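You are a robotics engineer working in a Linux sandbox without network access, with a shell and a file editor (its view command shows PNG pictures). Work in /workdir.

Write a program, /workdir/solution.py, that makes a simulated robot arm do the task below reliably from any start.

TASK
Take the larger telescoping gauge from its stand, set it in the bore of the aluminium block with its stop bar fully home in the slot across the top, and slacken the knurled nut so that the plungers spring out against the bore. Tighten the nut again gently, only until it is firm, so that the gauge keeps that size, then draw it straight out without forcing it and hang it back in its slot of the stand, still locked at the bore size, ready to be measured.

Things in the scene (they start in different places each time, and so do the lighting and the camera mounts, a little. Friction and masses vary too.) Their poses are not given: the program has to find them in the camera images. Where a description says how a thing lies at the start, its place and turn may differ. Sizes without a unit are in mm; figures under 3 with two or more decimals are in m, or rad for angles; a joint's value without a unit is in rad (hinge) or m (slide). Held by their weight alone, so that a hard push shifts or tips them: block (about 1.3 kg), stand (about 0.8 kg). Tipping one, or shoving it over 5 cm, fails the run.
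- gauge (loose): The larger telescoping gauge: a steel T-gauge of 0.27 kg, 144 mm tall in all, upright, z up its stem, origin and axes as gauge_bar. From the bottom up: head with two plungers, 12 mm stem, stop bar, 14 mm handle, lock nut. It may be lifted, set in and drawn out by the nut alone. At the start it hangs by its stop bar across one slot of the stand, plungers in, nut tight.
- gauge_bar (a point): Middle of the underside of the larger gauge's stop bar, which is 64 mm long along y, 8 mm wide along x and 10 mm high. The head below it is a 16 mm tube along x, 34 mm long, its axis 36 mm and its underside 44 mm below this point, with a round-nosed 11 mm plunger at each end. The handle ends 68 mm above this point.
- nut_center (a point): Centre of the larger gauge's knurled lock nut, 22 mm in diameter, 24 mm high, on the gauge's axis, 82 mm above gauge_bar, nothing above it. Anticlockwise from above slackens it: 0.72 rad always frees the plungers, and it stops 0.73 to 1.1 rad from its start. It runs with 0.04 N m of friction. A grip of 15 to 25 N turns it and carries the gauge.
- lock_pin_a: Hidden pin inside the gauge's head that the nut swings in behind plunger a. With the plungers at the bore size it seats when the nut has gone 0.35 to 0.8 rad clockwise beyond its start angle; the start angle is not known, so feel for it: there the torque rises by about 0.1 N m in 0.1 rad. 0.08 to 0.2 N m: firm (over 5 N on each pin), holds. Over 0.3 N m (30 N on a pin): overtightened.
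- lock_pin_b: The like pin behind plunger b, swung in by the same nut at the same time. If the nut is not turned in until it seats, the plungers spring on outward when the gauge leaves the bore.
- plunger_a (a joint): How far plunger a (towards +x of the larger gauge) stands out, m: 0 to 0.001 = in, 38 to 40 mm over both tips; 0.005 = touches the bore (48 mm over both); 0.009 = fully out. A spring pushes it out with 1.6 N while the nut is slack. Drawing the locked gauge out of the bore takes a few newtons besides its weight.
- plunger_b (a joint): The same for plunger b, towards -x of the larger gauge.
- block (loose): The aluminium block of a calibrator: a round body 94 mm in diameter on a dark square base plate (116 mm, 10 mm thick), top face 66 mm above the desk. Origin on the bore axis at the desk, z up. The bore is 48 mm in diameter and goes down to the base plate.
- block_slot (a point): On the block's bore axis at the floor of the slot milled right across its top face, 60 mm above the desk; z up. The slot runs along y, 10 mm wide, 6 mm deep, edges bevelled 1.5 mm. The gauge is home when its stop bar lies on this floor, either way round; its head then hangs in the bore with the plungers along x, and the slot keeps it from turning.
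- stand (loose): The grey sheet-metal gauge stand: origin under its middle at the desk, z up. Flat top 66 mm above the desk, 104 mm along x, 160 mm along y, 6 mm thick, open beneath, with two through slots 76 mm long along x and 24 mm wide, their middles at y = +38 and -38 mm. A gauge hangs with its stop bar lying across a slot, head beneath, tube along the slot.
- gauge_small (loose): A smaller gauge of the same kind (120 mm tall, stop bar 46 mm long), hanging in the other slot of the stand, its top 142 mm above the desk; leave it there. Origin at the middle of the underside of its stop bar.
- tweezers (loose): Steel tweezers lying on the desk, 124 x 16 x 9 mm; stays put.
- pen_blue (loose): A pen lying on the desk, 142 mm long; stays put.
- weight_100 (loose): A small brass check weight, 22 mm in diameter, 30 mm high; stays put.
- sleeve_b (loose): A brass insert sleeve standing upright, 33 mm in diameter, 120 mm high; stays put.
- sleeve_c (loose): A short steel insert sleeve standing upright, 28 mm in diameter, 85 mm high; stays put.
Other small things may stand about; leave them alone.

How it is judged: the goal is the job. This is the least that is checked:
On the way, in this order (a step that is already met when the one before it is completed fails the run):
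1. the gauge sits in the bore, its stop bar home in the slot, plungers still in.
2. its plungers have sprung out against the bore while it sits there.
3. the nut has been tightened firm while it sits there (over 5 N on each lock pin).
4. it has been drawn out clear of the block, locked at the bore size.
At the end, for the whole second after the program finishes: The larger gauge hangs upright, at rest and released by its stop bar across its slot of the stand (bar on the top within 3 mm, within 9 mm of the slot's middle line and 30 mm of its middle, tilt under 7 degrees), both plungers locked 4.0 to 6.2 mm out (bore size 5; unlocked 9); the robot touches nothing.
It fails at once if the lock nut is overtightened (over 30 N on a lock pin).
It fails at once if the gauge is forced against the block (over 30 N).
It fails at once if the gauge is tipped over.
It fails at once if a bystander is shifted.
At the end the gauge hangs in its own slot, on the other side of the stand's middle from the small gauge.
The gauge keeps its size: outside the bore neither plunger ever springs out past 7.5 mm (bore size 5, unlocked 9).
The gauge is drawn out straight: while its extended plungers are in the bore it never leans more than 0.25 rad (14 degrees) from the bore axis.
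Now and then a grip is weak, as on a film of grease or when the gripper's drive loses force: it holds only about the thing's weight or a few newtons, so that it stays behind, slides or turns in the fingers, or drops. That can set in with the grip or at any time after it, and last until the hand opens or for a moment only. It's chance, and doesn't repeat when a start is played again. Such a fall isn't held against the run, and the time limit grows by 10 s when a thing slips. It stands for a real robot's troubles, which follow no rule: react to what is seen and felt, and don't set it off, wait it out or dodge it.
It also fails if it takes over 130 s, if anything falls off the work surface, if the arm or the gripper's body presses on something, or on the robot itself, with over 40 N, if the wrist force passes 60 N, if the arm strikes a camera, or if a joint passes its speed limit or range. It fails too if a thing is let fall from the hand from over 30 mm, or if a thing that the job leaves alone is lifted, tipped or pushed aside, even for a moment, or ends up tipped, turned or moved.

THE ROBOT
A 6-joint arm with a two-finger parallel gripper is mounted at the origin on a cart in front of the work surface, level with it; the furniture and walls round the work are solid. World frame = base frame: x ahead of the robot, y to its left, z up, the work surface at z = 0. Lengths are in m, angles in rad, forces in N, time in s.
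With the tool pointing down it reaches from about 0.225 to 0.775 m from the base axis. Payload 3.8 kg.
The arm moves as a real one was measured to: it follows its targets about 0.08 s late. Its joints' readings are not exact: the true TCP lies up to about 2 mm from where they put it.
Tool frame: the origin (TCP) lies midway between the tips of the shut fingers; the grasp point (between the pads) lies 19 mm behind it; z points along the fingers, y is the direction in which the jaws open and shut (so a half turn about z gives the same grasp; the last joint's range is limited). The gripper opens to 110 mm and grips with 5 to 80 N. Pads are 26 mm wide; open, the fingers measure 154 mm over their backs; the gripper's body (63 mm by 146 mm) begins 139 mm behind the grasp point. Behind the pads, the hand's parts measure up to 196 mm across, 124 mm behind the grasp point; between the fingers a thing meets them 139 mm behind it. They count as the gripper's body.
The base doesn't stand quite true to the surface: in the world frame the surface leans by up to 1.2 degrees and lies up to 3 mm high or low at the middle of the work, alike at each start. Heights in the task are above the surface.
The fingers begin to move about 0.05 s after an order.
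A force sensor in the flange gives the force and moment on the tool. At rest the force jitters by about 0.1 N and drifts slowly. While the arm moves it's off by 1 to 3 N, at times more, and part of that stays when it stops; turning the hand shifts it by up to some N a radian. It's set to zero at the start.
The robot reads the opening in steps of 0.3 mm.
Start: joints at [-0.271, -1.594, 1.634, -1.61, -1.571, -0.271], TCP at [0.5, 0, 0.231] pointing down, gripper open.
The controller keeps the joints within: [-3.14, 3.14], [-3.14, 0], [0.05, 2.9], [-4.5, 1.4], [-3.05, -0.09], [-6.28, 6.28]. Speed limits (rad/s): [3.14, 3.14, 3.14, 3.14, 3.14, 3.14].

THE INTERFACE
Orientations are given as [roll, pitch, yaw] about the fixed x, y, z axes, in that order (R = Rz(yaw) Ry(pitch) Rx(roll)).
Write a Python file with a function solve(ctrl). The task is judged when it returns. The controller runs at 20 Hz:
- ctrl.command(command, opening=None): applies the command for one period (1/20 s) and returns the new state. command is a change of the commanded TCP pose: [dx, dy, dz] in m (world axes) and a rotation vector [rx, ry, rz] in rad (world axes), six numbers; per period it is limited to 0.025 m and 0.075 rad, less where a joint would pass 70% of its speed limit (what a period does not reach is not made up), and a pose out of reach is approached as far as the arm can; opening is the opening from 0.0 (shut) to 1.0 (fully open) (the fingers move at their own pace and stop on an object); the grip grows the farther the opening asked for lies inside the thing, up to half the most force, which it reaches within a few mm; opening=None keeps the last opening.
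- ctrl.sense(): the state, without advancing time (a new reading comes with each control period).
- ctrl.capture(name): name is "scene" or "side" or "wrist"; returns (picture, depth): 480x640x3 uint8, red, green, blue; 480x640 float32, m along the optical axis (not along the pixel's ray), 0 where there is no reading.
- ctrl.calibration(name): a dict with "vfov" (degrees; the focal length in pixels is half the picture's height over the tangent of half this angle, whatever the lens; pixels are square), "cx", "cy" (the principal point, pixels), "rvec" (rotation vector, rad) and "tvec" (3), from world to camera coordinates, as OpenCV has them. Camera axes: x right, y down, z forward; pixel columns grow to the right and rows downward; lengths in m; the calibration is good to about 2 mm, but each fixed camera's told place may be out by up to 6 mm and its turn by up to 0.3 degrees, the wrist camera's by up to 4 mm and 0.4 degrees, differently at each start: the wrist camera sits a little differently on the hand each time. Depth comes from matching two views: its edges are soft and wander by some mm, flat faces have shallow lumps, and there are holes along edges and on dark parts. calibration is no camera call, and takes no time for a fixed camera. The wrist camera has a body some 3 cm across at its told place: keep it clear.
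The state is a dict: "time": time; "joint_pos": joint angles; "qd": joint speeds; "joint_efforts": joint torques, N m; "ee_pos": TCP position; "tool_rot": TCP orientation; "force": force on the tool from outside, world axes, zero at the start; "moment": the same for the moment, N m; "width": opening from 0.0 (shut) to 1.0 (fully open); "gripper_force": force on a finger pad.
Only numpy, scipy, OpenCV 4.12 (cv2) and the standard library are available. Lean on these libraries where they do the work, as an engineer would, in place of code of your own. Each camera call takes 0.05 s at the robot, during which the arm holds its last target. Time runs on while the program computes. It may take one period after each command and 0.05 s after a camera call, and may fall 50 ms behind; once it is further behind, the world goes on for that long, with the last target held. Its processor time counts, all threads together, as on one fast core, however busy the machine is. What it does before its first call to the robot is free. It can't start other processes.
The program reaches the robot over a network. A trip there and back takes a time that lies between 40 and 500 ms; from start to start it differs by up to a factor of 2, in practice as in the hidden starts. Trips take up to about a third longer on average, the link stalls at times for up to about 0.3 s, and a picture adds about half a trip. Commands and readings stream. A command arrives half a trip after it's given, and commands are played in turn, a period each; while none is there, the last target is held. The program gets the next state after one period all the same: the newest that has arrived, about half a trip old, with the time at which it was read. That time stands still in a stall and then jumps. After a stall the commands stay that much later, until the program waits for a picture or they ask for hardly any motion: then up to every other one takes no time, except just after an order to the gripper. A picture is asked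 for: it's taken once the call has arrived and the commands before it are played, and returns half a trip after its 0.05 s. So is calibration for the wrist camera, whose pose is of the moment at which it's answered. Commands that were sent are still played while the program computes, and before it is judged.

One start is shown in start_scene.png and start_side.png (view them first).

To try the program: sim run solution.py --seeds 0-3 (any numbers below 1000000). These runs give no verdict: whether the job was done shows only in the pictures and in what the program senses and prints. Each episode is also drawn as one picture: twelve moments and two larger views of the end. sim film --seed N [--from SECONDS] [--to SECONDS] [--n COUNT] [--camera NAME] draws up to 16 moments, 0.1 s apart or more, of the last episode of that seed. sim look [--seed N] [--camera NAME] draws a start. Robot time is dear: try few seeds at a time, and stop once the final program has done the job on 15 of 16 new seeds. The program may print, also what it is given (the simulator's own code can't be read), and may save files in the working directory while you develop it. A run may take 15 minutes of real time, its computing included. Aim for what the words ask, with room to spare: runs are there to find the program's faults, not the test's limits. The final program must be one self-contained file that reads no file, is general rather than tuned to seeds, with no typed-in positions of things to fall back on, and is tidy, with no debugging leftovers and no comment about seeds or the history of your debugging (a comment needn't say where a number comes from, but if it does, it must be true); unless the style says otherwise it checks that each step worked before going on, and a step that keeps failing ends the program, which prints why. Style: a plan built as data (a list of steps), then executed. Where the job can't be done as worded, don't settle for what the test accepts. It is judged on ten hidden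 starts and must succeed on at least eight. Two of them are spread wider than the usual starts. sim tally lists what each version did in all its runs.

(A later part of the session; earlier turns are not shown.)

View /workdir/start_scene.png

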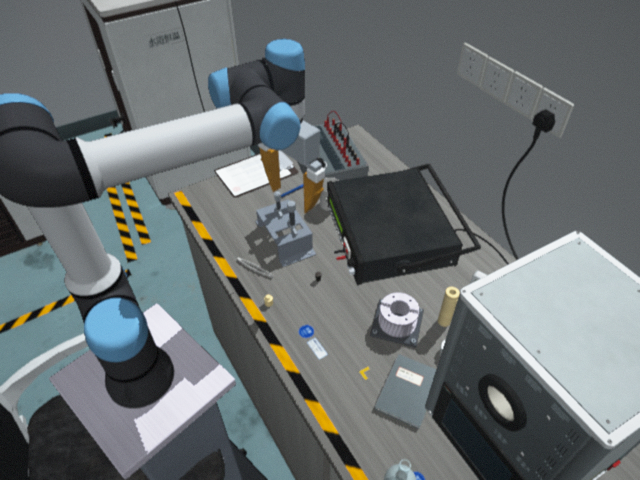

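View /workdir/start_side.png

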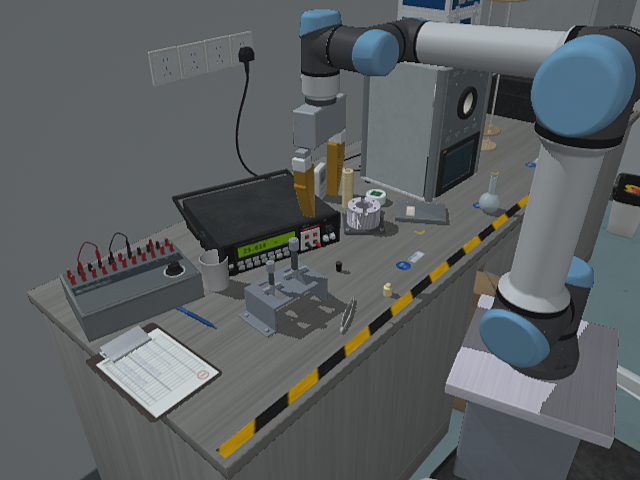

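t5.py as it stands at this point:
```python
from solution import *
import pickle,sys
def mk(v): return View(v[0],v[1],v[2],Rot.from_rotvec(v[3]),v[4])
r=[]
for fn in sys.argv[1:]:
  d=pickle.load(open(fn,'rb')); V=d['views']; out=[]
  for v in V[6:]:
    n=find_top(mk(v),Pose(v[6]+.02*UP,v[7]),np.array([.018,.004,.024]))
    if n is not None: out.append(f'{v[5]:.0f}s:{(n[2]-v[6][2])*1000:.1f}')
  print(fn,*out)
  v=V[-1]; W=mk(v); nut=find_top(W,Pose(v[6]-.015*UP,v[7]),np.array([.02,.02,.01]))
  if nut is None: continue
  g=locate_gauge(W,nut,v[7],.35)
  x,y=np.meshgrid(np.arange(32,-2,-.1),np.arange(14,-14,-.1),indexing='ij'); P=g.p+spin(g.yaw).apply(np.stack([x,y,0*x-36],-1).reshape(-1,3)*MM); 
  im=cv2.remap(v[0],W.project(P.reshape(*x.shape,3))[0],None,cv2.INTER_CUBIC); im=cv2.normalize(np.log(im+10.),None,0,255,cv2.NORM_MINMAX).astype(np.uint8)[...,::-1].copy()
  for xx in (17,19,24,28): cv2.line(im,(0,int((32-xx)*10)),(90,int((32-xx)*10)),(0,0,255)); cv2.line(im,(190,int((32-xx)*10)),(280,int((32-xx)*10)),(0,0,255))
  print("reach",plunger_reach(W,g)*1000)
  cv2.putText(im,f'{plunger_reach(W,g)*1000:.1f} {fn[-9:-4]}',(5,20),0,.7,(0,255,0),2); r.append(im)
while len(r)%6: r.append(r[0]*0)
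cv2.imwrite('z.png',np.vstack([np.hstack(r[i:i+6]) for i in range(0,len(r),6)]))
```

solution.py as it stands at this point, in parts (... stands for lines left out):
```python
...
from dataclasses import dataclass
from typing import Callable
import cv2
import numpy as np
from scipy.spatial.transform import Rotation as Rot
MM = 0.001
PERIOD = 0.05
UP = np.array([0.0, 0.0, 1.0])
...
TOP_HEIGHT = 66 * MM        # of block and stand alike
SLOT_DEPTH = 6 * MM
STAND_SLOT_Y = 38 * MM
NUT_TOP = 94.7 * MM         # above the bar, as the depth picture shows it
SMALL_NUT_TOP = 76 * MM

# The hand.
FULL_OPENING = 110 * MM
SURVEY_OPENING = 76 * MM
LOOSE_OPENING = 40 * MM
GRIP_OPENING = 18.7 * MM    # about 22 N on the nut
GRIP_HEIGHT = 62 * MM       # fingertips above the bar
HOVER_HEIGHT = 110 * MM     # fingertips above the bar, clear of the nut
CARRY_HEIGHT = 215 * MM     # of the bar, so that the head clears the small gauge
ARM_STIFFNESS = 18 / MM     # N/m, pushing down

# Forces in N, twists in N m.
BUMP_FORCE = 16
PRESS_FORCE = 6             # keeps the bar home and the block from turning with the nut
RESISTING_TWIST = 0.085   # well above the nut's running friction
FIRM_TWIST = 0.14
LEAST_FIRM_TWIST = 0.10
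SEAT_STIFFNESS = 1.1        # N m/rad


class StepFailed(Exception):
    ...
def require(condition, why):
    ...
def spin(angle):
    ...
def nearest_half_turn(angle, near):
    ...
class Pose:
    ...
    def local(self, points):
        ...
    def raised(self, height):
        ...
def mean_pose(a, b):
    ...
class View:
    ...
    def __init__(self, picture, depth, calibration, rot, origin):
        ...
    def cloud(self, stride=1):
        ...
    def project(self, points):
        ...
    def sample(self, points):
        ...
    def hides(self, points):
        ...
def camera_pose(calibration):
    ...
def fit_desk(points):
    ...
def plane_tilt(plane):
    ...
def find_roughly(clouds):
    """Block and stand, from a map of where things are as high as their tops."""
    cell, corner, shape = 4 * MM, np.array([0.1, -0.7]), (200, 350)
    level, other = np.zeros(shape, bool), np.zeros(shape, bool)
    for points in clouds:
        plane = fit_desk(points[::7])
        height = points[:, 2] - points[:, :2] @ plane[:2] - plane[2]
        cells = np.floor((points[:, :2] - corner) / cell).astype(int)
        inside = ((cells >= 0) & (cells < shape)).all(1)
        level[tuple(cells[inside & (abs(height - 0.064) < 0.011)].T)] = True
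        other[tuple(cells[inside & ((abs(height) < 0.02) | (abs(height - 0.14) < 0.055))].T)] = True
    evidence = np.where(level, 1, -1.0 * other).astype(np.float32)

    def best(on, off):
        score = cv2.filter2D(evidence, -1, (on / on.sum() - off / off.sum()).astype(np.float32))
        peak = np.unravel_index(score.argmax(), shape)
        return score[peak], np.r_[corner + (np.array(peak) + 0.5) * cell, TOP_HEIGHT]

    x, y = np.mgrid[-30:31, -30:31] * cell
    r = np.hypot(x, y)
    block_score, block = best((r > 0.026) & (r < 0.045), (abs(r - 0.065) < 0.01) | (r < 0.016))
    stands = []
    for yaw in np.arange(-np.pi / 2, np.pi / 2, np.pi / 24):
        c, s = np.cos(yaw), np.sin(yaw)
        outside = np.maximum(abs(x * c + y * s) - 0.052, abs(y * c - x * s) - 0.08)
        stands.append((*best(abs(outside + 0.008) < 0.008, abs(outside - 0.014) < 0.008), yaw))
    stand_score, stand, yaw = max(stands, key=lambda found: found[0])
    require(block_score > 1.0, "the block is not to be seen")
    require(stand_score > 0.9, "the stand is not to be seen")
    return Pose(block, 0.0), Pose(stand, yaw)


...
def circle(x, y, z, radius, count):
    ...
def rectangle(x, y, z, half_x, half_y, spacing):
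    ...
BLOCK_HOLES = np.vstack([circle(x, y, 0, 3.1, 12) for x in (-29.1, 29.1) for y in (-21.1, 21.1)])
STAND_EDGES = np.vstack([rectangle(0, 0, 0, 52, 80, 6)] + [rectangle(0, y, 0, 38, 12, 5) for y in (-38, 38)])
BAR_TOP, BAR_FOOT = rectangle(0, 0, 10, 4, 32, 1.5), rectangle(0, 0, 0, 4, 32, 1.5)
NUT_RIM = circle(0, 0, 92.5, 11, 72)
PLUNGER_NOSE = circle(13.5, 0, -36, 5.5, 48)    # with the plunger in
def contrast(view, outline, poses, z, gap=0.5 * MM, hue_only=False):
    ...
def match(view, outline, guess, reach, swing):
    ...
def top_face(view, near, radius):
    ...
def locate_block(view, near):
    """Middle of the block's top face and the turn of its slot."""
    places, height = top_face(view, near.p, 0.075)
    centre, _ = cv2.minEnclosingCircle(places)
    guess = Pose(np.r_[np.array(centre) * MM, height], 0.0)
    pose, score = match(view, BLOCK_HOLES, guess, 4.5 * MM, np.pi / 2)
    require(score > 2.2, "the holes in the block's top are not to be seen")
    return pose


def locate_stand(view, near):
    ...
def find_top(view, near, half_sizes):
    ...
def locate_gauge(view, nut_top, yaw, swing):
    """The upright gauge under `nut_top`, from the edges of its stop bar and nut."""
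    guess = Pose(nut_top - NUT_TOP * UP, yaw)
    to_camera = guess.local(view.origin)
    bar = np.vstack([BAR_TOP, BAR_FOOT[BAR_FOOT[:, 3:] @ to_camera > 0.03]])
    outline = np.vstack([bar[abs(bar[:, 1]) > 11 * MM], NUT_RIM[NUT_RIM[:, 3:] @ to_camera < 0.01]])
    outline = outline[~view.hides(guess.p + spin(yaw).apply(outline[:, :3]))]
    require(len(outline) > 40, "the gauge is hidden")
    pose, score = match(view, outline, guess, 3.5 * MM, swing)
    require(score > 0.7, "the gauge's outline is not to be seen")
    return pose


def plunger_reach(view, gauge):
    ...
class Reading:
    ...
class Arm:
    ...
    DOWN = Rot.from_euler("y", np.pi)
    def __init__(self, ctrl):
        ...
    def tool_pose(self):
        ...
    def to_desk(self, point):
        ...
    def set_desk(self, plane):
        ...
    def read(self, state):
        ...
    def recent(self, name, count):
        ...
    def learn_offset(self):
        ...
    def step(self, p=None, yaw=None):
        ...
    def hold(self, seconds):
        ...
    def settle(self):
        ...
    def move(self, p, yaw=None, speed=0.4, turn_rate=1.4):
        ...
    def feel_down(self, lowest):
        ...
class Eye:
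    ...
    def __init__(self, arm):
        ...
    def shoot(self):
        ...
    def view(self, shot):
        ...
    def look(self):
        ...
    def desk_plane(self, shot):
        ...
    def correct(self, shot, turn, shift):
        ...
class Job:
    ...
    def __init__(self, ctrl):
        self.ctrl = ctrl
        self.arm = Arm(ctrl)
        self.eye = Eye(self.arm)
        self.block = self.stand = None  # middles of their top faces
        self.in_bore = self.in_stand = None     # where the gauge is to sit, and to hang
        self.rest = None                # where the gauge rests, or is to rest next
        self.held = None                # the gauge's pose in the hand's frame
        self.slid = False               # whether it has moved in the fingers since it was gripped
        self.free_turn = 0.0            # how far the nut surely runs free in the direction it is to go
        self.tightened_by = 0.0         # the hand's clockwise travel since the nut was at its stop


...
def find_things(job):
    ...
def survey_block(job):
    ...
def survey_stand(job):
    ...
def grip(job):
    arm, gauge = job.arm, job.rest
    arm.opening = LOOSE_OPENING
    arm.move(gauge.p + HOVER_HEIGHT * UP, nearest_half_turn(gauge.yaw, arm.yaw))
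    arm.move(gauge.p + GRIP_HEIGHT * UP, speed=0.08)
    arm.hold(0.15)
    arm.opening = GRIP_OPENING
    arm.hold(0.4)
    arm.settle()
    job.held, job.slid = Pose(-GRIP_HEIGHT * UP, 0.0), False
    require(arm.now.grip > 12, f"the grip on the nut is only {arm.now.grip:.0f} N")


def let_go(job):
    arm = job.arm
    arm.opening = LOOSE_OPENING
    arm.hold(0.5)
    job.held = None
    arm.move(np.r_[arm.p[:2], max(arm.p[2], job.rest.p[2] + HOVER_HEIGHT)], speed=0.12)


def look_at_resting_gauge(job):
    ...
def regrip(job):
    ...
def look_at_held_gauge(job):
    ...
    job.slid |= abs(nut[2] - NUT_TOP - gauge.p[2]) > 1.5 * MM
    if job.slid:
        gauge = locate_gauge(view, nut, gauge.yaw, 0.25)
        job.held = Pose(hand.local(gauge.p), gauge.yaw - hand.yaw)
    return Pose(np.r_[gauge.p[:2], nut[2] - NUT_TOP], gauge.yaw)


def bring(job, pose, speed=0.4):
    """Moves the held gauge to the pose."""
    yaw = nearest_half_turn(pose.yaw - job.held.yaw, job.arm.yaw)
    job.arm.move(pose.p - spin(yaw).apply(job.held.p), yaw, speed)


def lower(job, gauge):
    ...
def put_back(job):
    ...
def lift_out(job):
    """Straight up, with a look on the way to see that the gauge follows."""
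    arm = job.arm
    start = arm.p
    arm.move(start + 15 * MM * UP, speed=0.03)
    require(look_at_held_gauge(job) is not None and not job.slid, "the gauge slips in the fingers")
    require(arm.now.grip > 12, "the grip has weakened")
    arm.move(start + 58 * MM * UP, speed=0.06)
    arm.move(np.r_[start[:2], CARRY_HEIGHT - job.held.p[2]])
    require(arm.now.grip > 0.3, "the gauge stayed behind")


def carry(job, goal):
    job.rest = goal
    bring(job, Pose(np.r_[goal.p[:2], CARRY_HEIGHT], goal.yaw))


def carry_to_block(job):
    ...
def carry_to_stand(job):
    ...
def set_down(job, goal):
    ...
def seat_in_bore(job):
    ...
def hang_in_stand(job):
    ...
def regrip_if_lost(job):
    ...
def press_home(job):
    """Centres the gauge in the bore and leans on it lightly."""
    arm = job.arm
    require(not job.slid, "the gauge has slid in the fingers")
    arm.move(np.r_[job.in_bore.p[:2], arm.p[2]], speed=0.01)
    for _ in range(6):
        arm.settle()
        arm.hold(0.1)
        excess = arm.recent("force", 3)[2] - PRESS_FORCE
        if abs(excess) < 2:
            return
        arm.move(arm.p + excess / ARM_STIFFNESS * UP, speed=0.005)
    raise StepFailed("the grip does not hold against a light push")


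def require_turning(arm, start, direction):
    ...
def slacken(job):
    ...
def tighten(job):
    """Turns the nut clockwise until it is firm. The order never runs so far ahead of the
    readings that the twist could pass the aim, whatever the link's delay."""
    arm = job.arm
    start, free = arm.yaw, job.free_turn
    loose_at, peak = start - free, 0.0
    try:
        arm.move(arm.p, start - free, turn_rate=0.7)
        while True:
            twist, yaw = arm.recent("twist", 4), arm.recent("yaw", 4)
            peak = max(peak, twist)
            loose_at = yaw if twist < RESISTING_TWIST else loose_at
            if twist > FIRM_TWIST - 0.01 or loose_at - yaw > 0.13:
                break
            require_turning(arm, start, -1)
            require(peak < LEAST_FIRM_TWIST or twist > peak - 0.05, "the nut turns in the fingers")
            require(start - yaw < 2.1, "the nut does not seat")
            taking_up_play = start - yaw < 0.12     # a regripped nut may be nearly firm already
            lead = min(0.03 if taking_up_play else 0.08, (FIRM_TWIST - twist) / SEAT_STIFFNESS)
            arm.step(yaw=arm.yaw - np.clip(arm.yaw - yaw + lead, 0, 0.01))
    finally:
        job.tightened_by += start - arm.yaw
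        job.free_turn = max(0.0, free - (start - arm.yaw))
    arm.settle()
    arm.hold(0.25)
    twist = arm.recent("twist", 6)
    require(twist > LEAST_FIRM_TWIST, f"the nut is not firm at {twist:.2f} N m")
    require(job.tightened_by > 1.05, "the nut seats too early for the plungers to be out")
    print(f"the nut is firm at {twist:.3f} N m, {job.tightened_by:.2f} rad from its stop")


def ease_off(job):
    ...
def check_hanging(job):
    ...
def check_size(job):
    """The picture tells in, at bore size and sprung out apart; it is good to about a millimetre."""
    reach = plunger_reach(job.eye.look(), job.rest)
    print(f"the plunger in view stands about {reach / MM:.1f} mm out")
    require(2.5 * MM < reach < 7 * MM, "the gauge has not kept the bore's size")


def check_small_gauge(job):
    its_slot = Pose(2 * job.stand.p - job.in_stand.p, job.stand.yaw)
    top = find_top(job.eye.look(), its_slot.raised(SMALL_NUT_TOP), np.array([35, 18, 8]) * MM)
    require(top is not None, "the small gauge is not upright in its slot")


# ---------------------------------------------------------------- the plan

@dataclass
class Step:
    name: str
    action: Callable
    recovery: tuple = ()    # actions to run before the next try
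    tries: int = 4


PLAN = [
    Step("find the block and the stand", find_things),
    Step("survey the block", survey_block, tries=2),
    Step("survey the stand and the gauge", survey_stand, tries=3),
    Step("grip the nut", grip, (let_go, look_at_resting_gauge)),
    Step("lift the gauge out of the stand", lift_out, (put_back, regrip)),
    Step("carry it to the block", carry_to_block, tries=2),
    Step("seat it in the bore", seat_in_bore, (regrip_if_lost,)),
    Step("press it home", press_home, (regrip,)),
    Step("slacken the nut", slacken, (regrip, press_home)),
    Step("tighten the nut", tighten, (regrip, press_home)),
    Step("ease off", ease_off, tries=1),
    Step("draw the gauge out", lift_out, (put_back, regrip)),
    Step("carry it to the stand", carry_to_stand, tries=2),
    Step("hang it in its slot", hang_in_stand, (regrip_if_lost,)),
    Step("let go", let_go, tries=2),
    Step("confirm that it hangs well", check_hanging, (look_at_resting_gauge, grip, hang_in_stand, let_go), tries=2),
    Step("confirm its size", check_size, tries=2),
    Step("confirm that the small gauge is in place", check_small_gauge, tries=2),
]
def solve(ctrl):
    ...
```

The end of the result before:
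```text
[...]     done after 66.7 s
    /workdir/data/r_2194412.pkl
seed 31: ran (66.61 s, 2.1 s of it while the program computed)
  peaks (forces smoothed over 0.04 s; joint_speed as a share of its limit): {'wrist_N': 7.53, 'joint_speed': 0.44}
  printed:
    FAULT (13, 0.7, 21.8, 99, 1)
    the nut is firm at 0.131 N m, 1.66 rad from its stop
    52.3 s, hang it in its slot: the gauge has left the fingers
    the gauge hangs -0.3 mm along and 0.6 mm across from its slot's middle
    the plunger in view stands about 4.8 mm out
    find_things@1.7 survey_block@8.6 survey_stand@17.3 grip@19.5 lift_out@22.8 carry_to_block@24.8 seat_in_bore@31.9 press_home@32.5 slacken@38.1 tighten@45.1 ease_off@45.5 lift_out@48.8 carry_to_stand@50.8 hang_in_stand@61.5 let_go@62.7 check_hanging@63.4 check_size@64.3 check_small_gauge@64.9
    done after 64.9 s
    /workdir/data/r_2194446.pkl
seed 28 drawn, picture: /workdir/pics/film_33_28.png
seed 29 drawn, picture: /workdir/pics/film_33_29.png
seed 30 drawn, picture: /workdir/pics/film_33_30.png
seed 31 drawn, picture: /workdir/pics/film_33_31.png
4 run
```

```bash
cd /workdir; python3 t5.py data/r_2193793.pkl data/r_21944*.pkl; sim film --seed 28 --from 22.8 --to 25.8 --n 16 --camera side
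```

View /workdir/pics/film_33_28.png

```text
data/r_2193793.pkl 21s:33.5
data/r_2194412.pkl 23s:33.3 28s:33.2 35s:33.6 53s:33.5 58s:26.4 62s:26.4
reach 5.0
data/r_2194431.pkl 23s:32.7 28s:24.3 35s:24.4 58s:33.2 63s:33.1 67s:33.4
reach 5.200000000000001
data/r_2194446.pkl 21s:33.3 26s:33.3 32s:33.5 47s:33.5 58s:33.0 61s:33.0
reach 4.9
picture: /workdir/pics/part_1_28.png
```

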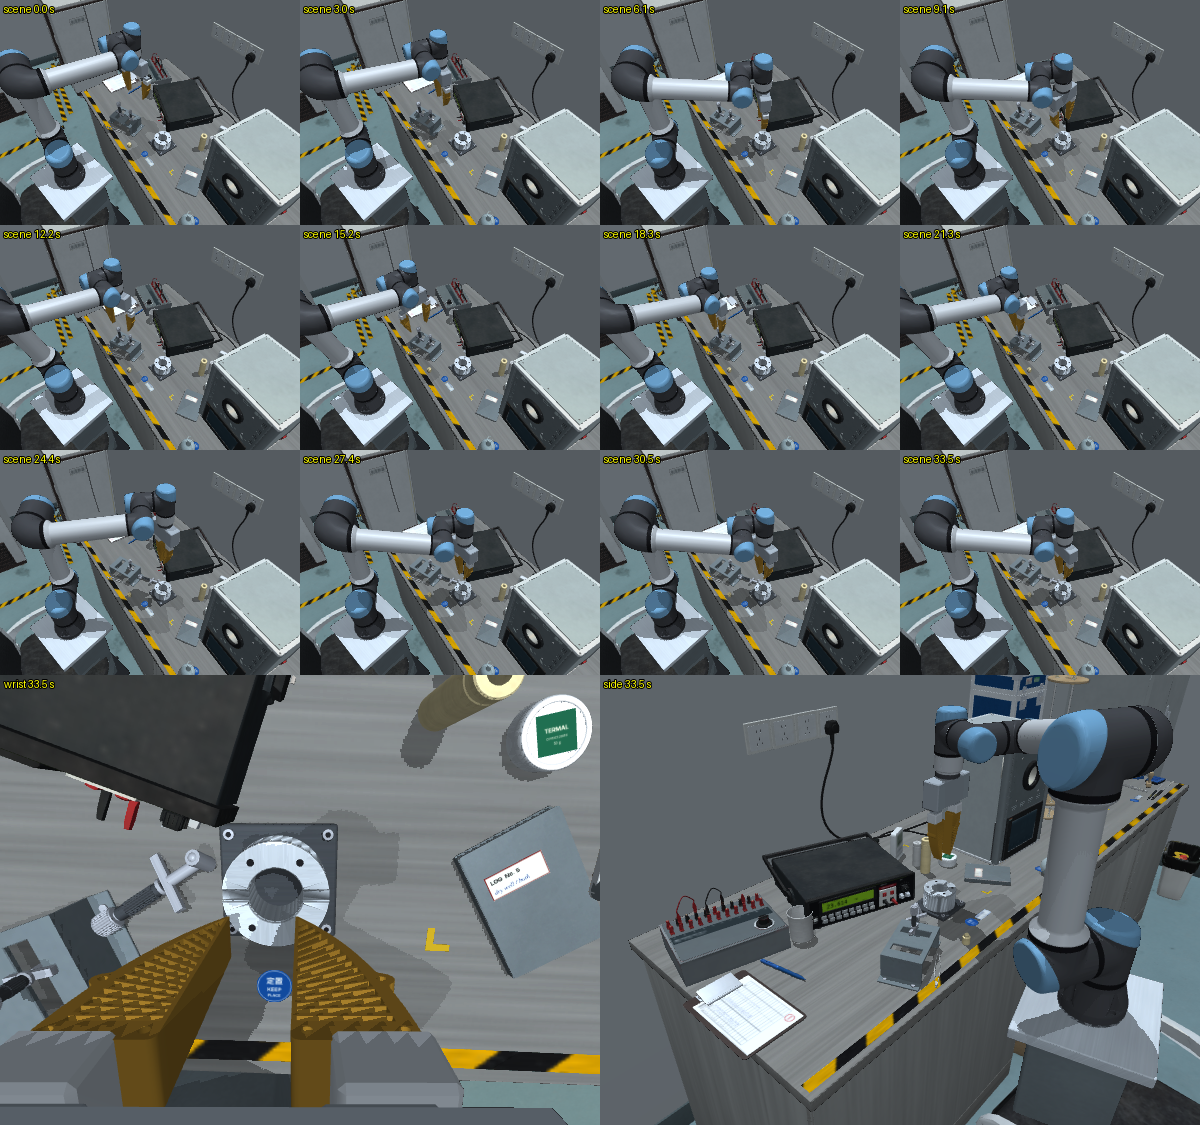

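```bash
cd /workdir; sed -i 's/top_face(view, near.p, 0.075)/top_face(view, near.p, 0.064)/' solution.py; cat > t6.py <<'E'
import solution as S, pickle,glob,sys
from solution import *
def mk(v): return View(v[0],v[1],v[2],Rot.from_rotvec(v[3]),v[4])
sc=[]; m=S.match
def mm(view,o,guess,*a):
    p,s=m(view,o,guess,*a); sc.append(f'{s:.2f}({np.linalg.norm(p.p-guess.p)*1000:.1f})'); return p,s
S.match=mm
f2=cv2.filter2D; rs=[]
def ff(*a):
    r=f2(*a); rs.append(r); return r
S.cv2.filter2D=ff
def two(r):
    i=np.unravel_index(r.argmax(),r.shape); q=r.copy(); q[max(0,i[0]-15):i[0]+15,max(0,i[1]-15):i[1]+15]=-9; return f'{r.max():.2f}/{q.max():.2f}'
for fn in sorted(glob.glob('data/r_218[5-9]*')+glob.glob('data/r_219*')):
    V=pickle.load(open(fn,'rb'))['views']; sc.clear(); rs.clear()
    b,s=find_roughly([mk(V[0]).cloud(),mk(V[1]).cloud(),mk(V[2]).cloud(2)])
    B=[locate_block(mk(v),b) for v in V[8:10]]; st=locate_stand(mk(V[10]),s)
    nut=find_top(mk(V[10]),st.raised(NUT_TOP),np.array([45,60,9])*MM); G=[locate_gauge(mk(v),nut,st.yaw,.35) for v in V[11:13]]
    print(two(rs[0]),two(np.max(rs[1:],0)),'rough err',(np.linalg.norm(b.p-mean_pose(*B).p)*1000).round(1),(np.linalg.norm(s.p-st.p)*1000).round(1),*sc,((G[0].p-G[1].p)*1000).round(1)[:2],round(G[0].yaw-G[1].yaw,3))
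E
OMP_NUM_THREADS=1 python3 t6.py
```

```text
1.86/1.12 1.93/0.89 rough err 3.5 3.7 3.58(0.7) 3.54(0.7) 1.54(1.4) 2.00(2.0) 1.92(2.5) [-0.5  0. ] -0.003
1.83/1.16 1.58/0.79 rough err 5.0 5.1 3.56(0.8) 3.59(0.3) 1.63(1.9) 1.90(2.1) 2.25(2.5) [-0.2  0.8] 0.0
1.88/1.12 1.83/0.84 rough err 3.8 3.6 3.59(0.8) 3.49(0.2) 1.25(1.1) 2.00(1.8) 1.94(2.7) [-0.6 -0.8] 0.003
1.90/1.12 1.85/0.85 rough err 4.2 3.1 3.33(1.1) 3.32(1.0) 1.21(0.9) 1.56(2.5) 1.67(2.8) [-0.3  0.3] 0.003
1.82/1.02 1.80/0.92 rough err 1.5 1.5 3.10(0.2) 3.00(0.5) 1.15(1.3) 1.32(2.4) 1.58(2.7) [-0.5  0.1] 0.003
1.75/1.09 1.79/0.86 rough err 0.6 1.6 3.16(1.0) 3.19(0.6) 1.43(1.5) 1.82(1.5) 2.04(1.5) [-0.6  1. ] 0.003
1.83/1.10 1.75/0.84 rough err 4.8 1.4 3.30(1.0) 3.11(0.7) 1.46(1.7) 1.99(2.3) 1.84(2.3) [-0.1  0.2] -0.006
1.84/1.10 1.66/0.84 rough err 1.1 5.3 3.54(1.1) 3.57(0.7) 1.60(1.6) 2.00(1.7) 2.26(2.0) [-0.4 -0.1] -0.0
1.90/1.18 1.83/0.89 rough err 0.7 6.2 3.49(0.9) 3.41(0.9) 1.63(1.1) 2.07(2.3) 2.32(1.9) [-0.9 -1. ] -0.003
1.80/1.06 1.79/0.89 rough err 4.9 5.3 3.42(0.6) 3.45(0.8) 1.60(1.5) 1.91(1.7) 1.88(2.3) [-0.6  0.3] 0.0
1.85/1.05 1.88/0.82 rough err 5.3 2.5 3.61(1.0) 3.62(0.6) 1.77(1.6) 1.86(2.7) 1.81(3.4) [-0.7  0.1] 0.003
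1.80/1.13 1.82/0.92 rough err 5.0 4.6 3.57(0.6) 3.47(1.0) 1.64(1.1) 1.98(2.3) 1.94(2.8) [-0.8  0.4] 0.003
1.83/1.01 1.77/0.85 rough err 5.0 5.0 3.49(0.7) 3.43(0.2) 1.44(1.5) 1.96(3.0) 2.00(2.7) [-0.2  1.2] -0.006
1.82/1.10 1.82/0.91 rough err 3.1 2.6 3.51(0.4) 3.56(0.9) 1.66(1.6) 2.14(2.5) 2.24(2.4) [-0.9 -0.5] 0.009
1.87/1.03 1.83/0.98 rough err 4.6 1.4 3.61(0.6) 3.64(1.4) 1.77(1.4) 2.11(1.6) 1.82(2.5) [-0.5  0.8] 0.003
1.70/1.01 1.82/0.89 rough err 6.0 3.5 3.63(0.6) 3.51(0.6) 1.54(0.8) 1.81(2.1) 2.44(2.6) [-0.4  0.5] 0.0
1.86/1.09 1.91/0.88 rough err 5.5 5.6 3.55(0.6) 3.52(1.1) 1.59(1.4) 1.98(1.7) 2.27(2.5) [-0.9  0.4] -0.006
1.91/1.07 1.78/0.81 rough err 1.7 1.8 3.66(0.7) 3.49(1.2) 1.77(1.3) 1.97(2.6) 2.35(2.8) [-0.2  0.2] 0.003
1.80/1.10 1.70/0.81 rough err 4.8 6.3 3.54(0.4) 3.56(0.1) 1.24(1.4) 1.76(2.0) 1.75(2.5) [-0.4 -0.1] 0.0
1.83/1.04 1.83/0.83 rough err 6.8 2.8 3.46(0.5) 3.45(0.7) 1.87(1.7) 2.02(2.0) 2.17(2.4) [-0.6 -0.1] -0.003
```

```bash
cd /workdir; python3 - <<'E'
s=open('solution.py').read()
def rep(a,b):
    global s
    assert s.count(a)==1,a
    s=s.replace(a,b)
rep("block_score > 1.0","block_score > 1.25"); rep("stand_score > 0.9","stand_score > 1.05")
rep("guess, 3.5 * MM, swing","guess, 4.5 * MM, swing")
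rep("""    arm.hold(0.5)
    job.held = None
""","""    arm.settle()
    require(arm.now.grip < 1, "the fingers have not opened")
    job.held = None
""")
rep("""def bring(job""",'''def require_held(job, why):
    require(job.arm.now.grip > 0.3 or look_at_held_gauge(job) is not None, why)


def bring(job''')
rep("""    require(arm.now.grip > 0.3, "the gauge stayed behind")""","""    require_held(job, "the gauge stayed behind")""")
rep("""CARRY_HEIGHT], goal.yaw))
""","""CARRY_HEIGHT], goal.yaw))
    require_held(job, "the gauge was dropped on the way")
""")
rep("""rad from its stop")
""","""rad from its stop")
    ease_off(job)
""")
rep("""    Step("ease off", ease_off, tries=1),
""","")
rep("GRIP_OPENING = 18.7 * MM    # about 22 N on the nut","GRIP_OPENING = 18.7 * MM    # about 22 N on the nut")
rep("BUMP_FORCE = 16\n","LEAST_GRIP = 12\nBUMP_FORCE = 16\n")
s=s.replace("grip > 12","grip > LEAST_GRIP").replace("grip < 12","grip < LEAST_GRIP")
rep("RESISTING_TWIST = 0.085   #","RESISTING_TWIST = 0.085     #")
rep("        self.rest = None                # where the gauge rests, or is to rest next","        self.rest = None                # where the gauge rests, or is to rest next")
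rep("""            loose_at = yaw if twist < RESISTING_TWIST else loose_at
            if twist > FIRM_TWIST - 0.01 or loose_at - yaw > 0.13:
""","""            loose_at = yaw if twist < RESISTING_TWIST else loose_at
            giving_way = loose_at - yaw > 0.13      # the fingers or the block turn instead of the nut
            if twist > FIRM_TWIST - 0.01 or giving_way:
""")
rep('''"""The picture tells in, at bore size and sprung out apart; it is good to about a millimetre."""''','''"""The plunger in view must be neither still in nor sprung right out."""''')
rep("2.5 * MM < reach < 7 * MM","3.5 * MM < reach < 6.7 * MM")
open('solution.py','w').write(s)
E
sed -n '/^class Job/,$p' solution.py; sim run solution.py --seeds 100-107
```

```text
class Job:
    """The robot and all that is known so far."""

    def __init__(self, ctrl):
        self.ctrl = ctrl
        self.arm = Arm(ctrl)
        self.eye = Eye(self.arm)
        self.block = self.stand = None  # middles of their top faces
        self.in_bore = self.in_stand = None     # where the gauge is to sit, and to hang
        self.rest = None                # where the gauge rests, or is to rest next
        self.held = None                # the gauge's pose in the hand's frame
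        self.slid = False               # whether it has moved in the fingers since it was gripped
        self.free_turn = 0.0            # how far the nut surely runs free in the direction it is to go
        self.tightened_by = 0.0         # the hand's clockwise travel since the nut was at its stop


# ---------------------------------------------------------------- steps: finding

def find_things(job):
    clouds = []
    for name in ("scene", "side"):
        calibration = job.ctrl.calibration(name)
        clouds.append(View(*job.ctrl.capture(name), calibration, *camera_pose(calibration)).cloud())
    shot = job.eye.shoot()
    job.block, job.stand = find_roughly(clouds + [job.eye.view(shot).cloud(2)])
    job.arm.set_desk(job.eye.desk_plane(shot))


def survey_block(job):
    """Looks from two opposite sides: the mean is free of the camera mount's error, the difference shows it."""
    arm, eye = job.arm, job.eye
    arm.opening = SURVEY_OPENING
    shots = []
    for yaw in (-np.pi / 2, np.pi / 2):
        arm.move(job.block.p + 0.125 * UP, yaw)
        shots.append(eye.shoot())
    planes = [eye.desk_plane(shot) for shot in shots]
    eye.correct(shots[0], plane_tilt(np.mean(planes, axis=0)) * plane_tilt(planes[0]).inv(), np.zeros(3))
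    arm.set_desk(np.mean([eye.desk_plane(shot) for shot in shots], axis=0))
    a, b = (locate_block(eye.view(shot), job.block) for shot in shots)
    require(np.linalg.norm(a.p - b.p) < 20 * MM and abs(nearest_half_turn(a.yaw - b.yaw, 0)) < 0.03,
            "the two views of the block disagree")
    eye.correct(shots[0], Rot.identity(), arm.tilt.apply((b.p - a.p) / 2))
    job.block = mean_pose(a, b)
    job.in_bore = Pose(job.block.p - SLOT_DEPTH * UP, nearest_half_turn(job.block.yaw, 0))


def survey_stand(job):
    arm, eye = job.arm, job.eye
    arm.opening = FULL_OPENING
    arm.move(job.stand.p + 0.13 * UP, job.stand.yaw + np.pi)
    view = eye.look()
    job.stand = stand = locate_stand(view, job.stand)
    nut = find_top(view, stand.raised(NUT_TOP), np.array([45, 60, 9]) * MM)
    require(nut is not None, "the larger gauge is not in the stand")
    poses = []
    for yaw in (stand.yaw + np.pi, stand.yaw):
        arm.move(nut + (HOVER_HEIGHT - NUT_TOP) * UP, yaw)
        poses.append(locate_gauge(eye.look(), nut, stand.yaw, 0.35))
    a, b = poses
    require(np.linalg.norm(a.p - b.p) < 2.5 * MM and abs(a.yaw - b.yaw) < 0.05, "the two views of the gauge disagree")
    job.rest = mean_pose(a, b)
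    side = np.sign(stand.local(nut)[1])
    job.in_stand = Pose(stand.p + spin(stand.yaw).apply([0, side * STAND_SLOT_Y, 0]), stand.yaw)
    job.free_turn = 0.7
    arm.learn_offset()


# ---------------------------------------------------------------- steps: handling

def grip(job):
    arm, gauge = job.arm, job.rest
    arm.opening = LOOSE_OPENING
    arm.move(gauge.p + HOVER_HEIGHT * UP, nearest_half_turn(gauge.yaw, arm.yaw))
    arm.move(gauge.p + GRIP_HEIGHT * UP, speed=0.08)
    arm.hold(0.15)
    arm.opening = GRIP_OPENING
    arm.hold(0.4)
    arm.settle()
    job.held, job.slid = Pose(-GRIP_HEIGHT * UP, 0.0), False
    require(arm.now.grip > LEAST_GRIP, f"the grip on the nut is only {arm.now.grip:.0f} N")


def let_go(job):
    arm = job.arm
    arm.opening = LOOSE_OPENING
    arm.settle()
    require(arm.now.grip < 1, "the fingers have not opened")
    job.held = None
    arm.move(np.r_[arm.p[:2], max(arm.p[2], job.rest.p[2] + HOVER_HEIGHT)], speed=0.12)


def look_at_resting_gauge(job):
    arm = job.arm
    arm.move(job.rest.p + HOVER_HEIGHT * UP, nearest_half_turn(job.rest.yaw, arm.yaw))
    view = job.eye.look()
    nut = find_top(view, job.rest.raised(NUT_TOP), np.array([40, 30, 10]) * MM)
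    require(nut is not None, "the gauge is not upright where it should be; it may have been dropped")
    job.rest = locate_gauge(view, nut, arm.yaw, 0.5)


def regrip(job):
    let_go(job)
    look_at_resting_gauge(job)
    grip(job)


def look_at_held_gauge(job):
    """The gauge's pose, or None if it has left the fingers. Notes any slip."""
    arm = job.arm
    view = job.eye.look()
    hand = Pose(arm.now.p, arm.now.yaw)
    nut = find_top(view, hand.raised(20 * MM), np.array([18, 4, 24]) * MM)
    if job.held is None or nut is None:
        return None
    gauge = Pose(hand.p + spin(hand.yaw).apply(job.held.p), hand.yaw + job.held.yaw)
    job.slid |= abs(nut[2] - NUT_TOP - gauge.p[2]) > 1.5 * MM
    if job.slid:
        gauge = locate_gauge(view, nut, gauge.yaw, 0.25)
        job.held = Pose(hand.local(gauge.p), gauge.yaw - hand.yaw)
    return Pose(np.r_[gauge.p[:2], nut[2] - NUT_TOP], gauge.yaw)


def require_held(job, why):
    require(job.arm.now.grip > 0.3 or look_at_held_gauge(job) is not None, why)


def bring(job, pose, speed=0.4):
    """Moves the held gauge to the pose."""
    yaw = nearest_half_turn(pose.yaw - job.held.yaw, job.arm.yaw)
    job.arm.move(pose.p - spin(yaw).apply(job.held.p), yaw, speed)


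def lower(job, gauge):
    """Lowers the held gauge, just seen at `gauge`, onto its resting place: fast to just
    above the top face that it lies over, then by feel."""
    face = job.block if np.linalg.norm((job.rest.p - job.block.p)[:2]) < 0.04 else job.stand
    bring(job, Pose(np.r_[job.rest.p[:2], gauge.p[2]], job.rest.yaw), speed=0.04)
    bring(job, Pose(np.r_[job.rest.p[:2], min(gauge.p[2], face.p[2] + 1.8 * MM)], job.rest.yaw), speed=0.05)
    job.arm.feel_down(job.rest.p[2] - job.held.p[2] - 2 * MM)


def put_back(job):
    gauge = look_at_held_gauge(job)
    if gauge is not None and gauge.p[2] > job.rest.p[2] + 1.5 * MM:
        lower(job, gauge)


def lift_out(job):
    """Straight up, with a look on the way to see that the gauge follows."""
    arm = job.arm
    start = arm.p
    arm.move(start + 15 * MM * UP, speed=0.03)
    require(look_at_held_gauge(job) is not None and not job.slid, "the gauge slips in the fingers")
    require(arm.now.grip > LEAST_GRIP, "the grip has weakened")
    arm.move(start + 58 * MM * UP, speed=0.06)
    arm.move(np.r_[start[:2], CARRY_HEIGHT - job.held.p[2]])
    require_held(job, "the gauge stayed behind")


def carry(job, goal):
    job.rest = goal
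    bring(job, Pose(np.r_[goal.p[:2], CARRY_HEIGHT], goal.yaw))
    require_held(job, "the gauge was dropped on the way")


def carry_to_block(job):
    carry(job, job.in_bore)


def carry_to_stand(job):
    carry(job, job.in_stand)


def set_down(job, goal):
    """Sets the gauge down at `goal`, stopping for a look while it could not have slid far enough to touch."""
    job.rest = goal
    job.arm.move(np.r_[job.arm.p[:2], goal.p[2] + 40 * MM + GRIP_HEIGHT], speed=0.2)
    gauge = look_at_held_gauge(job)
    require(gauge is not None, "the gauge has left the fingers")
    lower(job, gauge)
    gauge = look_at_held_gauge(job)
    require(gauge is not None, "the gauge has left the fingers")
    gap = gauge.p[2] - goal.p[2]
    job.slid |= gap > 2 * MM
    require(gap <= 2 * MM, f"the stop bar is held up {gap / MM:.1f} mm too high")


def seat_in_bore(job):
    set_down(job, job.in_bore)


def hang_in_stand(job):
    set_down(job, job.in_stand)


def regrip_if_lost(job):
    if job.arm.now.grip < LEAST_GRIP or look_at_held_gauge(job) is None:
        put_back(job)
        regrip(job)


# ---------------------------------------------------------------- steps: the nut

def press_home(job):
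    """Centres the gauge in the bore and leans on it lightly."""
    arm = job.arm
    require(not job.slid, "the gauge has slid in the fingers")
    arm.move(np.r_[job.in_bore.p[:2], arm.p[2]], speed=0.01)
    for _ in range(6):
        arm.settle()
        arm.hold(0.1)
        excess = arm.recent("force", 3)[2] - PRESS_FORCE
        if abs(excess) < 2:
            return
        arm.move(arm.p + excess / ARM_STIFFNESS * UP, speed=0.005)
    raise StepFailed("the grip does not hold against a light push")


def require_turning(arm, start, direction):
    """The nut's running friction must be felt once the hand is well under way."""
    require(arm.now.grip > LEAST_GRIP, "the grip has weakened")
    if direction * (arm.recent("yaw", 10) - start) > 0.25:
        require(-direction * arm.recent("twist", 10) > 0.015, "the nut turns in the fingers")


def slacken(job):
    """Turns the nut anticlockwise until its stop is felt, which proves that the plungers are free."""
    arm = job.arm
    start, free, job.free_turn = arm.yaw, job.free_turn, 0.0
    arm.move(arm.p, start + free, turn_rate=0.7)
    while -arm.recent("twist", 2) < RESISTING_TWIST:
        require_turning(arm, start, 1)
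        require(arm.now.yaw - start < 1.25, "the nut's stop is not felt")
        arm.step(yaw=arm.yaw + np.clip(arm.now.yaw + 0.04 - arm.yaw, 0, 0.008))
    arm.settle()
    require(-arm.recent("twist", 3) > RESISTING_TWIST, "the nut's stop is not felt")
    job.free_turn = 1.0


def tighten(job):
    """Turns the nut clockwise until it is firm. The order never runs so far ahead of the
    readings that the twist could pass the aim, whatever the link's delay."""
    arm = job.arm
    start, free = arm.yaw, job.free_turn
    loose_at, peak = start - free, 0.0
    try:
        arm.move(arm.p, start - free, turn_rate=0.7)
        while True:
            twist, yaw = arm.recent("twist", 4), arm.recent("yaw", 4)
            peak = max(peak, twist)
            loose_at = yaw if twist < RESISTING_TWIST else loose_at
            giving_way = loose_at - yaw > 0.13      # the fingers or the block turn instead of the nut
            if twist > FIRM_TWIST - 0.01 or giving_way:
                break
            require_turning(arm, start, -1)
            require(peak < LEAST_FIRM_TWIST or twist > peak - 0.05, "the nut turns in the fingers")
            require(start - yaw < 2.1, "the nut does not seat")
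            taking_up_play = start - yaw < 0.12     # a regripped nut may be nearly firm already
            lead = min(0.03 if taking_up_play else 0.08, (FIRM_TWIST - twist) / SEAT_STIFFNESS)
            arm.step(yaw=arm.yaw - np.clip(arm.yaw - yaw + lead, 0, 0.01))
    finally:
        job.tightened_by += start - arm.yaw
        job.free_turn = max(0.0, free - (start - arm.yaw))
    arm.settle()
    arm.hold(0.25)
    twist = arm.recent("twist", 6)
    require(twist > LEAST_FIRM_TWIST, f"the nut is not firm at {twist:.2f} N m")
    require(job.tightened_by > 1.05, "the nut seats too early for the plungers to be out")
    print(f"the nut is firm at {twist:.3f} N m, {job.tightened_by:.2f} rad from its stop")
    ease_off(job)


def ease_off(job):
    """Takes the twist and the push off, within the bar's play in the slot."""
    arm = job.arm
    arm.move(arm.p + PRESS_FORCE / ARM_STIFFNESS * UP, arm.yaw + 0.025, turn_rate=0.1)
    job.held.yaw = job.in_bore.yaw - arm.yaw


# ---------------------------------------------------------------- steps: the result

def check_hanging(job):
    look_at_resting_gauge(job)
    x, y, z = job.in_stand.local(job.rest.p)
    require(abs(x) < 15 * MM and abs(y) < 5 * MM and abs(z) < 2.5 * MM, "the gauge does not hang well in its slot")
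    print(f"the gauge hangs {x / MM:.1f} mm along and {y / MM:.1f} mm across from its slot's middle")


def check_size(job):
    """The plunger in view must be neither still in nor sprung right out."""
    reach = plunger_reach(job.eye.look(), job.rest)
    print(f"the plunger in view stands about {reach / MM:.1f} mm out")
    require(3.5 * MM < reach < 6.7 * MM, "the gauge has not kept the bore's size")


def check_small_gauge(job):
    its_slot = Pose(2 * job.stand.p - job.in_stand.p, job.stand.yaw)
    top = find_top(job.eye.look(), its_slot.raised(SMALL_NUT_TOP), np.array([35, 18, 8]) * MM)
    require(top is not None, "the small gauge is not upright in its slot")


# ---------------------------------------------------------------- the plan

@dataclass
class Step:
    name: str
    action: Callable
    recovery: tuple = ()    # actions to run before the next try
    tries: int = 4


PLAN = [
    Step("find the block and the stand", find_things),
    Step("survey the block", survey_block, tries=2),
    Step("survey the stand and the gauge", survey_stand, tries=3),
    Step("grip the nut", grip, (let_go, look_at_resting_gauge)),
    Step("lift the gauge out of the stand", lift_out, (put_back, regrip)),
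    Step("carry it to the block", carry_to_block, tries=2),
    Step("seat it in the bore", seat_in_bore, (regrip_if_lost,)),
    Step("press it home", press_home, (regrip,)),
    Step("slacken the nut", slacken, (regrip, press_home)),
    Step("tighten the nut", tighten, (regrip, press_home)),
    Step("draw the gauge out", lift_out, (put_back, regrip)),
    Step("carry it to the stand", carry_to_stand, tries=2),
    Step("hang it in its slot", hang_in_stand, (regrip_if_lost,)),
    Step("let go", let_go, tries=2),
    Step("confirm that it hangs well", check_hanging, (look_at_resting_gauge, grip, hang_in_stand, let_go), tries=2),
    Step("confirm its size", check_size, tries=2),
    Step("confirm that the small gauge is in place", check_small_gauge, tries=2),
]


def solve(ctrl):
    job = Job(ctrl)
    for step in PLAN:
        for attempt in range(step.tries):
            try:
                for action in (step.recovery if attempt else ()) + (step.action,):
                    action(job)
                break
            except StepFailed as failure:
                print(f"{job.arm.now.time:.1f} s, {step.name}: {failure}")
        else:
            print(f"giving up: could not {step.name}")
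            return
    print(f"done after {job.arm.now.time:.1f} s")
seed 100: ran (67.03 s, 2.2 s of it while the program computed)
  peaks (forces smoothed over 0.04 s; joint_speed as a share of its limit): {'wrist_N': 7.87, 'joint_speed': 0.44}
  printed:
    the nut is firm at 0.144 N m, 1.66 rad from its stop
    the gauge hangs -0.2 mm along and -0.5 mm across from its slot's middle
    the plunger in view stands about 5.1 mm out
    done after 65.6 s
seed 101: ran (62.5 s, 2.14 s of it while the program computed)
  peaks (forces smoothed over 0.04 s; joint_speed as a share of its limit): {'wrist_N': 8.44, 'joint_speed': 0.44}
  printed:
    the nut is firm at 0.141 N m, 1.66 rad from its stop
    the gauge hangs -0.0 mm along and -0.7 mm across from its slot's middle
    the plunger in view stands about 4.7 mm out
    done after 61.1 s
seed 102: ran (65.03 s, 2.84 s of it while the program computed)
  peaks (forces smoothed over 0.04 s; joint_speed as a share of its limit): {'wrist_N': 8.63, 'joint_speed': 0.44}
  printed:
    the nut is firm at 0.136 N m, 1.66 rad from its stop
    the gauge hangs 0.0 mm along and -0.3 mm across from its slot's middle
    the plunger in view stands about 5.1 mm out
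    done after 63.6 s
seed 103: ran (66.38 s, 2.18 s of it while the program computed)
  peaks (forces smoothed over 0.04 s; joint_speed as a share of its limit): {'wrist_N': 8.18, 'joint_speed': 0.49}
  printed:
    the nut is firm at 0.155 N m, 1.66 rad from its stop
    the gauge hangs -0.1 mm along and 0.0 mm across from its slot's middle
    the plunger in view stands about 5.6 mm out
    done after 64.9 s
seed 104: ran (67.38 s, 1.6 s of it while the program computed)
  peaks (forces smoothed over 0.04 s; joint_speed as a share of its limit): {'wrist_N': 7.93, 'joint_speed': 0.44}
  printed:
    the nut is firm at 0.153 N m, 1.68 rad from its stop
    the gauge hangs -0.2 mm along and -0.1 mm across from its slot's middle
    the plunger in view stands about 5.1 mm out
    done after 65.9 s
seed 105: ran (63.07 s, 1.61 s of it while the program computed)
  peaks (forces smoothed over 0.04 s; joint_speed as a share of its limit): {'wrist_N': 7.31, 'joint_speed': 0.44}
  printed:
    the nut is firm at 0.124 N m, 1.66 rad from its stop
    the gauge hangs -0.1 mm along and -0.2 mm across from its slot's middle
    the plunger in view stands about 5.4 mm out
    done after 61.6 s
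seed 106: ran (66.45 s, 1.61 s of it while the program computed)
  peaks (forces smoothed over 0.04 s; joint_speed as a share of its limit): {'wrist_N': 8.31, 'joint_speed': 0.5}
  printed:
    the nut is firm at 0.138 N m, 1.67 rad from its stop
    the gauge hangs 0.1 mm along and 0.4 mm across from its slot's middle
    the plunger in view stands about 5.2 mm out
    done after 65.0 s
seed 107: ran (68.56 s, 2.02 s of it while the program computed)
  peaks (forces smoothed over 0.04 s; joint_speed as a share of its limit): {'wrist_N': 8.03, 'joint_speed': 0.44}
  printed:
    41.6 s, tighten the nut: the nut turns in the fingers
    the nut is firm at 0.136 N m, 1.65 rad from its stop
    the gauge hangs 0.1 mm along and 0.5 mm across from its slot's middle
    the plunger in view stands about 4.9 mm out
    done after 67.2 s
seed 100 drawn, picture: /workdir/pics/film_41_100.png
seed 101 drawn, picture: /workdir/pics/film_41_101.png
seed 102 drawn, picture: /workdir/pics/film_41_102.png
seed 103 drawn, picture: /workdir/pics/film_41_103.png
seed 104 drawn, picture: /workdir/pics/film_41_104.png
seed 105 drawn, picture: /workdir/pics/film_41_105.png
seed 106 drawn, picture: /workdir/pics/film_41_106.png
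seed 107 drawn, picture: /workdir/pics/film_41_107.png
8 run
```

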